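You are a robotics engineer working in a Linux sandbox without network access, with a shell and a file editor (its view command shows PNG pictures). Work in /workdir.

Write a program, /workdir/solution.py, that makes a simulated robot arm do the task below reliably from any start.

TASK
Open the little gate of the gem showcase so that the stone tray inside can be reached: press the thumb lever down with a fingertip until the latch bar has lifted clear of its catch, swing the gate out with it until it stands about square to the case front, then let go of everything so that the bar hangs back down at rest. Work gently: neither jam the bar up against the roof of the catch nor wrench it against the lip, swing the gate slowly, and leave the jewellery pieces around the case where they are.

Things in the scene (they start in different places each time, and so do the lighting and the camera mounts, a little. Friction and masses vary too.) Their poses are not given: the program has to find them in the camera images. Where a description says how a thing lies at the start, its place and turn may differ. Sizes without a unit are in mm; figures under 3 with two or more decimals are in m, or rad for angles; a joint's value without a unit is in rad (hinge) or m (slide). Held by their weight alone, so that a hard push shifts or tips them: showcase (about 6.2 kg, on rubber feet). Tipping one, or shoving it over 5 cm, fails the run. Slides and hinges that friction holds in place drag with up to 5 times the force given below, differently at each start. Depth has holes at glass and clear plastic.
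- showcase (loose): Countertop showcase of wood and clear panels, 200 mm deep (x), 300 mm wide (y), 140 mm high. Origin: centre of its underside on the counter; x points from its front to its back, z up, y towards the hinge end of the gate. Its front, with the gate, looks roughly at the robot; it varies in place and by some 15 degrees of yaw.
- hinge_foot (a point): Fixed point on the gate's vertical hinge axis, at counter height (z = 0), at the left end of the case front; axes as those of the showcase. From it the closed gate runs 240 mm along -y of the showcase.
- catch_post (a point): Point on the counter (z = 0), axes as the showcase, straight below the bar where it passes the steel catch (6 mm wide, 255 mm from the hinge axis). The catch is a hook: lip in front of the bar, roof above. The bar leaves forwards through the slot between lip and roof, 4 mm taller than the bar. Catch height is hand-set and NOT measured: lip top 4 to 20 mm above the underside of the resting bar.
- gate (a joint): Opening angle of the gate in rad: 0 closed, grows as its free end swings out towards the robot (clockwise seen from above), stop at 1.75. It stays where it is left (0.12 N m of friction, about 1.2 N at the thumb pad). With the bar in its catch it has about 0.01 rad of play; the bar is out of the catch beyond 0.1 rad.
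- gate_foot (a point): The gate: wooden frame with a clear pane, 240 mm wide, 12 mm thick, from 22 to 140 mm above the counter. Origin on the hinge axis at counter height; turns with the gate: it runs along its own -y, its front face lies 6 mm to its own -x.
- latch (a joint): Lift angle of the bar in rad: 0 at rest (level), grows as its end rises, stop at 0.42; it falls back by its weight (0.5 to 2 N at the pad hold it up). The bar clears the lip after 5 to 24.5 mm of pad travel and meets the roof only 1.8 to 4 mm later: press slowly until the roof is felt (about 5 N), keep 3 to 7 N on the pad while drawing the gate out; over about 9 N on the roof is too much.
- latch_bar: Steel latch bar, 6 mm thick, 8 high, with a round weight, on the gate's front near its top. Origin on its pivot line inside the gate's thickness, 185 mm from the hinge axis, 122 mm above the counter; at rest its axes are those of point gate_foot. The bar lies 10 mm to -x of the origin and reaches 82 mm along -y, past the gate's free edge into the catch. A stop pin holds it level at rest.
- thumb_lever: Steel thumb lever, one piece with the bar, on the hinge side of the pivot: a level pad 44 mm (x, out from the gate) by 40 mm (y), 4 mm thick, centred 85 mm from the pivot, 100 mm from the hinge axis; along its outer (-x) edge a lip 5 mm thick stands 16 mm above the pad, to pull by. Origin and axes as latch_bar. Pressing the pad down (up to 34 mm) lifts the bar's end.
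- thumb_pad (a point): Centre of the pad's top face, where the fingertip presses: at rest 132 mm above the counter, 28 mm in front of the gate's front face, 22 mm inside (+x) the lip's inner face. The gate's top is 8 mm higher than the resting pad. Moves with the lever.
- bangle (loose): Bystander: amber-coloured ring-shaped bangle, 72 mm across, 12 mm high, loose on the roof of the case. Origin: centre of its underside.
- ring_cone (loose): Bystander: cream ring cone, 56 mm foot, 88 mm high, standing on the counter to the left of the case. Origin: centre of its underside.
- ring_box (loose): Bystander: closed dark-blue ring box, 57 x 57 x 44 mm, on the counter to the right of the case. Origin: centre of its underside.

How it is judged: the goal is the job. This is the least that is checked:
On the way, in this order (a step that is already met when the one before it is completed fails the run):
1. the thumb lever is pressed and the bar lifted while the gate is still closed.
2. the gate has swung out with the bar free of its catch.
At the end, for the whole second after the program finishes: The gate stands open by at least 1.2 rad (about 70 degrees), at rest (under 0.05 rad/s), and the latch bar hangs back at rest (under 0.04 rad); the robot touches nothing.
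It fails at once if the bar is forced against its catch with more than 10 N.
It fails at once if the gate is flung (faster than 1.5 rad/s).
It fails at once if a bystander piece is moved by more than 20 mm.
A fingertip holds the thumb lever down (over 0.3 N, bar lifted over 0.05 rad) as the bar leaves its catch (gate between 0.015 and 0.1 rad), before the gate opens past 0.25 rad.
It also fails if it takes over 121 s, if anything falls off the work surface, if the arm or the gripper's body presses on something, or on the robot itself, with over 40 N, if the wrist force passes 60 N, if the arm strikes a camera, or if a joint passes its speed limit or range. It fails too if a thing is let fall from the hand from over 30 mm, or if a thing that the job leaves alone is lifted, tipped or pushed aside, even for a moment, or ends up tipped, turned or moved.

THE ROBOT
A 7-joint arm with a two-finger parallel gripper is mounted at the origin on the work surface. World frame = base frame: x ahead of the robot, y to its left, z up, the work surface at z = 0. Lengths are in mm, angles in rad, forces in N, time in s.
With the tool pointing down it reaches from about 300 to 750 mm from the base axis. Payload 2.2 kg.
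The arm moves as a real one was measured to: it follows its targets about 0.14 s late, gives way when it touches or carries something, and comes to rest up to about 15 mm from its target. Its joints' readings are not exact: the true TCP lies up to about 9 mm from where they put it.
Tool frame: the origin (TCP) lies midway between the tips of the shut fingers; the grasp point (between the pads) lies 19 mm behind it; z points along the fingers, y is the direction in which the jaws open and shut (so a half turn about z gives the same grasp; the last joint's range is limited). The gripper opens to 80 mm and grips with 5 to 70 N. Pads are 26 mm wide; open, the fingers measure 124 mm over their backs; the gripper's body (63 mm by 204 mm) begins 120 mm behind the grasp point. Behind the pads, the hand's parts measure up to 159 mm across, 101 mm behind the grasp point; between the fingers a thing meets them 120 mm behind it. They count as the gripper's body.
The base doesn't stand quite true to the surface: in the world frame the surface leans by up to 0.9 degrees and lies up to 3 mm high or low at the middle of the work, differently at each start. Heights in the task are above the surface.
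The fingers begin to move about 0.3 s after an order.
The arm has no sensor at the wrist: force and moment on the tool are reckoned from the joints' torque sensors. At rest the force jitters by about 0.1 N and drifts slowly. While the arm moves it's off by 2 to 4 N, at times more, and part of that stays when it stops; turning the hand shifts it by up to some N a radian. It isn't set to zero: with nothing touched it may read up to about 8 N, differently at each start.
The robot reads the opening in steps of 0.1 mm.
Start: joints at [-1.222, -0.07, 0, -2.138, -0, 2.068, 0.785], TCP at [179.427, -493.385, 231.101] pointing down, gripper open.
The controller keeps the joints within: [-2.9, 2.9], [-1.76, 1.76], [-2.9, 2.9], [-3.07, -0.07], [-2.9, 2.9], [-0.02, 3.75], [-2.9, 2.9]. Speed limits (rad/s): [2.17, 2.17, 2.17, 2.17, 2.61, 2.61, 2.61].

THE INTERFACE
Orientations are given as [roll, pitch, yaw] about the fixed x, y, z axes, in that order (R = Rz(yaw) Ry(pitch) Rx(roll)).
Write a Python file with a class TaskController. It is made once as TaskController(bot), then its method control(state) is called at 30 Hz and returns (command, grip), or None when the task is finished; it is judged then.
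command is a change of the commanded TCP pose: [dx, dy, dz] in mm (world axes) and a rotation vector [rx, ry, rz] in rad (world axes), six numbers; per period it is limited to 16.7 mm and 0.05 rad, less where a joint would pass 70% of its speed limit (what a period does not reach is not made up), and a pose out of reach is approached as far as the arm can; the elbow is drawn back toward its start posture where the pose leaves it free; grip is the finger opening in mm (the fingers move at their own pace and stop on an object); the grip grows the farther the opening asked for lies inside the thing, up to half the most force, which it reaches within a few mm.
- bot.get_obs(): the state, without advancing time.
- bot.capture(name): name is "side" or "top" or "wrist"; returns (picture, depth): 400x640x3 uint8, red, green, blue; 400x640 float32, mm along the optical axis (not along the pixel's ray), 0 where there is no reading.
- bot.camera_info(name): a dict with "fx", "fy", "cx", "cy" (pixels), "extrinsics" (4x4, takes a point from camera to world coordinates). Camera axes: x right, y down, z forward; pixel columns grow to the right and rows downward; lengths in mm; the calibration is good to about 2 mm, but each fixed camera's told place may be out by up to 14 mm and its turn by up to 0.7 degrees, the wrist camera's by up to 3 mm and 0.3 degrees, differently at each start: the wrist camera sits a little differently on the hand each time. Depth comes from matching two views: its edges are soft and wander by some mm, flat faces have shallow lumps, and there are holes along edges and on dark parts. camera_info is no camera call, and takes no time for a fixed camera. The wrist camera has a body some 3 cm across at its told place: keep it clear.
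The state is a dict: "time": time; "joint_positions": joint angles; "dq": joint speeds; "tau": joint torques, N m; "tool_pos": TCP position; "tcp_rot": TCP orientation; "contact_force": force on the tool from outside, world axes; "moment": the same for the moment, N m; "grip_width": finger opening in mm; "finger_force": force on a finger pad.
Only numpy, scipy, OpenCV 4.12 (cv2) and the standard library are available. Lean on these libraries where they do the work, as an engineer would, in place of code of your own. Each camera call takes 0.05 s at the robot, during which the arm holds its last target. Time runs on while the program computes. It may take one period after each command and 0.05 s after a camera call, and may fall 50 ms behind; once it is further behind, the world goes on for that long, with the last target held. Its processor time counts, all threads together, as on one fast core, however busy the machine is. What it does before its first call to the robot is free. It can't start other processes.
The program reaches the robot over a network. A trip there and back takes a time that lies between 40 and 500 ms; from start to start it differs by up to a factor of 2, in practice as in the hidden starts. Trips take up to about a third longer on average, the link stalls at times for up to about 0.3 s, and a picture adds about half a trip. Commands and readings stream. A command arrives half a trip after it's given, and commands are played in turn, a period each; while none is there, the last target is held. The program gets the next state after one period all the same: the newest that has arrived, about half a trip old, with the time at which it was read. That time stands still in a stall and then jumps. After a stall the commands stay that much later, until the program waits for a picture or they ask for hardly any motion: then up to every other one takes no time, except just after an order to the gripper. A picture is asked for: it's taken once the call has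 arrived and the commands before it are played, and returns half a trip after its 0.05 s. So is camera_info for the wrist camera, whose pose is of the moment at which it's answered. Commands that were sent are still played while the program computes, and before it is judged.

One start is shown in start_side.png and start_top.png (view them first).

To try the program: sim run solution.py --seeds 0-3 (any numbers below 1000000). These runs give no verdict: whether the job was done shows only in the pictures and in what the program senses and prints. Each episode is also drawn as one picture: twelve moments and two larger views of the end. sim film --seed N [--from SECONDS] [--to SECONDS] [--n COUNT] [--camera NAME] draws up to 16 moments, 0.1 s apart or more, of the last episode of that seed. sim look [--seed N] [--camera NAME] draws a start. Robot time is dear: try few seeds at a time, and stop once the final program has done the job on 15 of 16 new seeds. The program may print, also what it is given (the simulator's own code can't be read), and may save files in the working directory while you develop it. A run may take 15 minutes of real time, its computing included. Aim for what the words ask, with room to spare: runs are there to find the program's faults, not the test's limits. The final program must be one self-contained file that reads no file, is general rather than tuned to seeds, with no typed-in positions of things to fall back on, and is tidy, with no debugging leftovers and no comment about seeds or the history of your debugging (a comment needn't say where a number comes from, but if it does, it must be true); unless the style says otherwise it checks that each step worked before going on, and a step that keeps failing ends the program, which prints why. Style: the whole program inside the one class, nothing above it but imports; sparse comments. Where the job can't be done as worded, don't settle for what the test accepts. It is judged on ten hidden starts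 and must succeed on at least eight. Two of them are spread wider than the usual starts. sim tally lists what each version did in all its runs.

View /workdir/start_side.png

View /workdir/start_top.png

```bash
cd /workdir; ls -la; sim --help; sim run --help; sim look --help; sim film --help; nproc; python3 -c "import matplotlib; print(matplotlib.__version__)"
```

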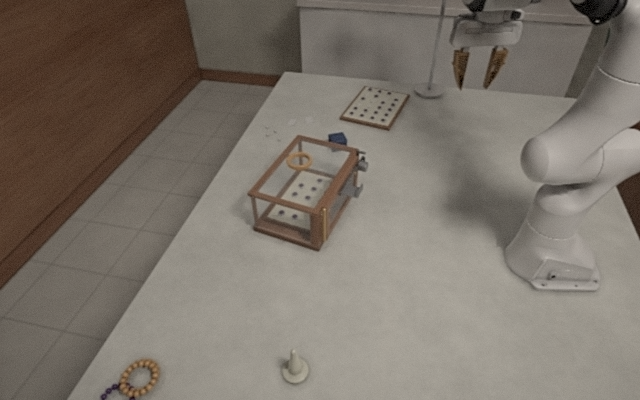

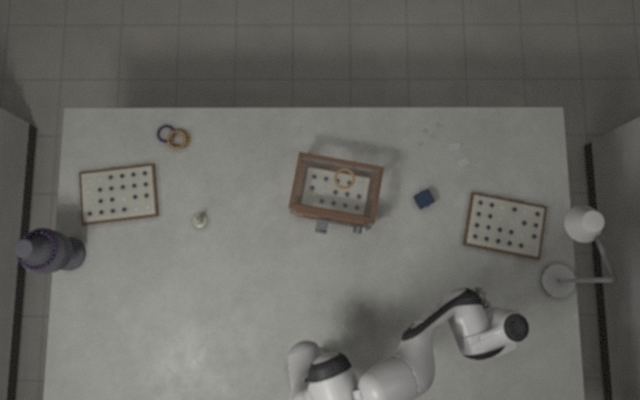

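```text
total 624
drwxr-xr-x  3 agent agent   4096 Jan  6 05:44 .
drwxr-xr-x 23 root  root    4096 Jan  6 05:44 ..
drwxr-xr-x  2 agent agent   4096 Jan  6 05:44 pics
-rw-r--r--  1 agent agent 339781 Jan  1  1970 start_side.png
-rw-r--r--  1 agent agent 284472 Jan  1  1970 start_top.png
usage: sim [-h] {run,look,film,tally} ...

positional arguments:
  {run,look,film,tally}

options:
  -h, --help            show this help message and exit
usage: sim run [-h] [--seeds SEEDS] [--film] program

positional arguments:
  program

options:
  -h, --help     show this help message and exit
  --seeds SEEDS
  --film
usage: sim look [-h] [--seed SEED] [--camera CAMERA]

options:
  -h, --help       show this help message and exit
  --seed SEED
  --camera CAMERA
usage: sim film [-h] [--seed SEED] [--from START] [--to STOP] [--n N]
                [--camera CAMERA]

options:
  -h, --help       show this help message and exit
  --seed SEED
  --from START
  --to STOP
  --n N
  --camera CAMERA
4
Traceback (most recent call last):
  File "<string>", line 1, in <module>
    import matplotlib; print(matplotlib.__version__)
    ^^^^^^^^^^^^^^^^^
ModuleNotFoundError: No module named 'matplotlib'
```

```bash
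cd /workdir; mkdir -p d; cat > e0.py <<'E'
import numpy as np, pickle, time, os
class TaskController:
    def __init__(s,bot):
        s.bot=bot; s.n=0
    def control(s,st):
        o={'st':st}
        for c in ['top','side','wrist']:
            o[c]=(s.bot.capture(c),s.bot.camera_info(c))
            print(c,o[c][1], s.bot.get_obs()['time'])
        print(st)
        pickle.dump(o,open('/workdir/d/e0_%d.pkl'%(abs(st['contact_force'][0])*1e6),'wb'))
        return None
E
sim run e0.py --seeds 0-3; ls d pics; sim look --seed 0 --camera wrist
```

```text
seed 0: ran (2.73 s)
  peaks (forces smoothed over 0.04 s; joint_speed as a share of its limit): {'wrist_N': 0.05, 'joint_speed': 0.0}
  printed:
    top {'fx': 534.8190953007731, 'fy': 534.8190953007731, 'cx': 317.71431240343486, 'cy': 202.88134404194142, 'extrinsics': array([[-1.30056637e-02, -9.87455668e-01,  1.57359960e-01,
             2.95273745e+02],
           [-9.99878439e-01,  1.41966595e-02,  6.44693362e-03,
            -3.15124500e+01],
           [-8.60004692e-03, -1.57256984e-01, -9.87520268e-01,
             1.93761962e+03],
           [ 0.00000000e+00,  0.00000000e+00,  0.00000000e+00,
             1.00000000e+00]])} 0.2917
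    side {'fx': 423.66130343249705, 'fy': 423.66130343249705, 'cx': 320.7350249529082, 'cy': 199.5092100196854, 'extrinsics': array([[-9.66482000e-01, -1.83934012e-01,  1.79111203e-01,
             3.79136862e+02],
           [-2.56084007e-01,  6.41042252e-01, -7.23523195e-01,
             8.11325303e+02],
           [ 1.82626746e-02, -7.45139659e-01, -6.66658356e-01,
             8.60164582e+02],
           [ 0.00000000e+00,  0.00000000e+00,  0.00000000e+00,
             1.00000000e+00]])} 0.675
    wrist {'fx': 291.23946036440856, 'fy': 291.23946036440856, 'cx': 323.34917287704627, 'cy': 199.89462551352068, 'extrinsics': array([[-9.39584746e-01, -3.32334735e-01, -8.20617373e-02,
             1.81340514e+02],
           [-3.42316150e-01,  9.12465171e-01,  2.24113733e-01,
            -5.67505067e+02],
           [ 3.97699359e-04,  2.38664903e-01, -9.71101903e-01,
             4.16011417e+02],
           [ 0.00000000e+00,  0.00000000e+00,  0.00000000e+00,
             1.00000000e+00]])} 1.3167
    {'time': 0.0, 'joint_positions': array([-1.22200481e+00, -7.07386926e-02,  2.58984135e-05, -2.13831756e+00,
           -1.44904350e-07,  2.06785095e+00,  7.85009291e-01]), 'dq': array([-0.0026613 , -0.00071978, -0.00222416,  0.00011741,  0.00138673,
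            0.00410137,  0.00024357]), 'tau': array([ -1.11118539, -28.34553392,  -1.12893244,  23.58065333,
             0.271416  ,   2.67470539,   0.04343199]), 'tool_pos': array([ 179.41917197, -493.3321805 ,  231.27797879]), 'tcp_rot': array([ 3.1415907e+00, -2.7207590e-04, -1.2219882e+00]), 'contact_force': array([ 1.58864783,  0.99788654, -1.54033831]), 'moment': array([ 0.1598159 , -0.19705956,  0.03704395]), 'finger_force': 0.0, 'grip_width': 80.497}
seed 1: ran (2.45 s)
  peaks (forces smoothed over 0.04 s; joint_speed as a share of its limit): {'wrist_N': 0.05, 'joint_speed': 0.0}
  printed:
    top {'fx': 534.8190953007731, 'fy': 534.8190953007731, 'cx': 317.71431240343486, 'cy': 202.88134404194142, 'extrinsics': array([[-1.97869819e-02, -9.88333756e-01,  1.51012790e-01,
             2.91615559e+02],
           [-9.99755158e-01,  2.10553045e-02,  6.80426431e-03,
            -1.38568167e-01],
           [-9.90450439e-03, -1.50841180e-01, -9.88508391e-01,
             1.95328145e+03],
           [ 0.00000000e+00,  0.00000000e+00,  0.00000000e+00,
             1.00000000e+00]])} 0.2333
    side {'fx': 423.66130343249705, 'fy': 423.66130343249705, 'cx': 320.7350249529082, 'cy': 199.5092100196854, 'extrinsics': array([[-9.75100118e-01, -1.46789592e-01,  1.66230486e-01,
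             3.89473412e+02],
           [-2.21764181e-01,  6.47586665e-01, -7.29007654e-01,
             8.32687869e+02],
           [-6.37910024e-04, -7.47719417e-01, -6.64014507e-01,
             8.67528772e+02],
           [ 0.00000000e+00,  0.00000000e+00,  0.00000000e+00,
             1.00000000e+00]])} 0.55
    wrist {'fx': 291.23946036440856, 'fy': 291.23946036440856, 'cx': 323.34917287704627, 'cy': 199.89462551352068, 'extrinsics': array([[-9.39590328e-01, -3.32320154e-01, -8.20568761e-02,
             1.81332820e+02],
           [-3.42300830e-01,  9.12470619e-01,  2.24114951e-01,
            -5.67507548e+02],
           [ 3.96573576e-04,  2.38664377e-01, -9.71102033e-01,
             4.16012790e+02],
           [ 0.00000000e+00,  0.00000000e+00,  0.00000000e+00,
             1.00000000e+00]])} 1.0583
    {'time': 0.0, 'joint_positions': array([-1.22199884e+00, -7.07343532e-02,  1.09955841e-06, -2.13832298e+00,
            1.51418537e-06,  2.06786551e+00,  7.84997636e-01]), 'dq': array([-0.00227047, -0.0008435 ,  0.00274199,  0.00167707,  0.00152667,
            0.00204293,  0.00114447]), 'tau': array([  0.99889544, -28.00229935,   1.01563409,  22.42031804,
             0.65601398,   2.20343325,  -0.04619424]), 'tool_pos': array([ 179.41106596, -493.33706371,  231.27446673]), 'tcp_rot': array([-3.14159140e+00, -2.76889471e-04, -1.22199610e+00]), 'contact_force': array([-0.41927989, -2.4168539 , -0.43673879]), 'moment': array([-0.02414457,  0.00565245, -0.04523424]), 'finger_force': 0.0, 'grip_width': 80.497}
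seed 2: ran (2.8 s)
  peaks (forces smoothed over 0.04 s; joint_speed as a share of its limit): {'wrist_N': 0.07, 'joint_speed': 0.0}
  printed:
    top {'fx': 534.8190953007731, 'fy': 534.8190953007731, 'cx': 317.71431240343486, 'cy': 202.88134404194142, 'extrinsics': array([[ 1.31476539e-02, -9.85697802e-01,  1.68008875e-01,
             2.80629595e+02],
           [-9.99899379e-01, -1.38555934e-02, -3.04208305e-03,
            -9.04754821e+00],
           [ 5.32643723e-03, -1.67951973e-01, -9.85780789e-01,
             1.96267532e+03],
           [ 0.00000000e+00,  0.00000000e+00,  0.00000000e+00,
             1.00000000e+00]])} 0.275
    side {'fx': 423.66130343249705, 'fy': 423.66130343249705, 'cx': 320.7350249529082, 'cy': 199.5092100196854, 'extrinsics': array([[-9.65807381e-01, -1.68386976e-01,  1.97134294e-01,
             3.74841460e+02],
           [-2.59137033e-01,  6.50463510e-01, -7.13964439e-01,
             8.31543770e+02],
           [-8.00635123e-03, -7.40636921e-01, -6.71857760e-01,
             8.96775634e+02],
           [ 0.00000000e+00,  0.00000000e+00,  0.00000000e+00,
             1.00000000e+00]])} 0.7
    wrist {'fx': 291.23946036440856, 'fy': 291.23946036440856, 'cx': 323.34917287704627, 'cy': 199.89462551352068, 'extrinsics': array([[-9.39580747e-01, -3.32345201e-01, -8.20651368e-02,
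             1.81350971e+02],
           [-3.42327125e-01,  9.12461315e-01,  2.24112667e-01,
            -5.67500192e+02],
           [ 3.98493228e-04,  2.38665070e-01, -9.71101862e-01,
             4.16012227e+02],
           [ 0.00000000e+00,  0.00000000e+00,  0.00000000e+00,
             1.00000000e+00]])} 1.3833
    {'time': 0.0, 'joint_positions': array([-1.22199099e+00, -7.07326929e-02,  3.35158898e-05, -2.13831816e+00,
           -4.90987281e-06,  2.06787173e+00,  7.85001530e-01]), 'dq': array([ 1.59522459e-03,  9.28890297e-04,  1.28104782e-03, -1.86313697e-03,
            1.31204820e-03,  1.01263954e-03,  2.83574304e-05]), 'tau': array([ -0.16673081, -28.3062186 ,  -0.21994381,  23.53834427,
             0.43905526,   2.57546222,  -0.05623175]), 'tool_pos': array([ 179.43057174, -493.33402094,  231.27638192]), 'tcp_rot': array([ 3.14158597e+00, -2.86257909e-04, -1.22195674e+00]), 'contact_force': array([-0.13715595,  0.28396227, -1.71189609]), 'moment': array([ 0.02297167, -0.12827203, -0.02619425]), 'finger_force': 0.0, 'grip_width': 80.497}
seed 3: ran (2.63 s)
  peaks (forces smoothed over 0.04 s; joint_speed as a share of its limit): {'wrist_N': 0.05, 'joint_speed': 0.0}
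  printed:
    top {'fx': 534.8190953007731, 'fy': 534.8190953007731, 'cx': 317.71431240343486, 'cy': 202.88134404194142, 'extrinsics': array([[ 2.34998410e-02, -9.87363601e-01,  1.56719104e-01,
             2.68722290e+02],
           [-9.99723082e-01, -2.30161033e-02,  4.90093922e-03,
            -1.33789951e+01],
           [-1.23194590e-03, -1.56790877e-01, -9.87631056e-01,
             1.95643731e+03],
           [ 0.00000000e+00,  0.00000000e+00,  0.00000000e+00,
             1.00000000e+00]])} 0.2583
    side {'fx': 423.66130343249705, 'fy': 423.66130343249705, 'cx': 320.7350249529082, 'cy': 199.5092100196854, 'extrinsics': array([[-9.69675905e-01, -1.48189887e-01,  1.94340928e-01,
             3.45567951e+02],
           [-2.44273892e-01,  6.12650396e-01, -7.51658006e-01,
             8.46314416e+02],
           [-7.67493213e-03, -7.76337072e-01, -6.30271248e-01,
             8.53031305e+02],
           [ 0.00000000e+00,  0.00000000e+00,  0.00000000e+00,
             1.00000000e+00]])} 0.6417
    wrist {'fx': 291.23946036440856, 'fy': 291.23946036440856, 'cx': 323.34917287704627, 'cy': 199.89462551352068, 'extrinsics': array([[-9.39569957e-01, -3.32373370e-01, -8.20745893e-02,
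             1.81366092e+02],
           [-3.42356736e-01,  9.12450810e-01,  2.24110205e-01,
            -5.67495805e+02],
           [ 4.00761428e-04,  2.38666004e-01, -9.71101631e-01,
             4.16012530e+02],
           [ 0.00000000e+00,  0.00000000e+00,  0.00000000e+00,
             1.00000000e+00]])} 1.2167
    {'time': 0.0, 'joint_positions': array([-1.22199634e+00, -7.07372739e-02,  5.86664752e-05, -2.13832031e+00,
            9.44949683e-06,  2.06786050e+00,  7.85003258e-01]), 'dq': array([ 2.26666597e-04,  1.11550224e-03, -7.71960695e-04, -1.58550274e-03,
            6.24429606e-06, -1.32016491e-03, -8.90735692e-05]), 'tau': array([ -1.09743825, -26.5710621 ,  -1.19689367,  21.7655557 ,
             0.45979721,   2.26136082,   0.05408466]), 'tool_pos': array([ 179.44192418, -493.3256911 ,  231.27680042]), 'tcp_rot': array([-3.14158849e+00, -2.77463520e-04, -1.22194559e+00]), 'contact_force': array([0.91657483, 0.9668243 , 1.98121716]), 'moment': array([-0.01989452, -0.07401751,  0.03800042]), 'finger_force': 0.0, 'grip_width': 80.497}
4 run
d:
e0_137155.pkl
e0_1588647.pkl
e0_419279.pkl
e0_916574.pkl

pics:
picture: /workdir/pics/look_1.png
```

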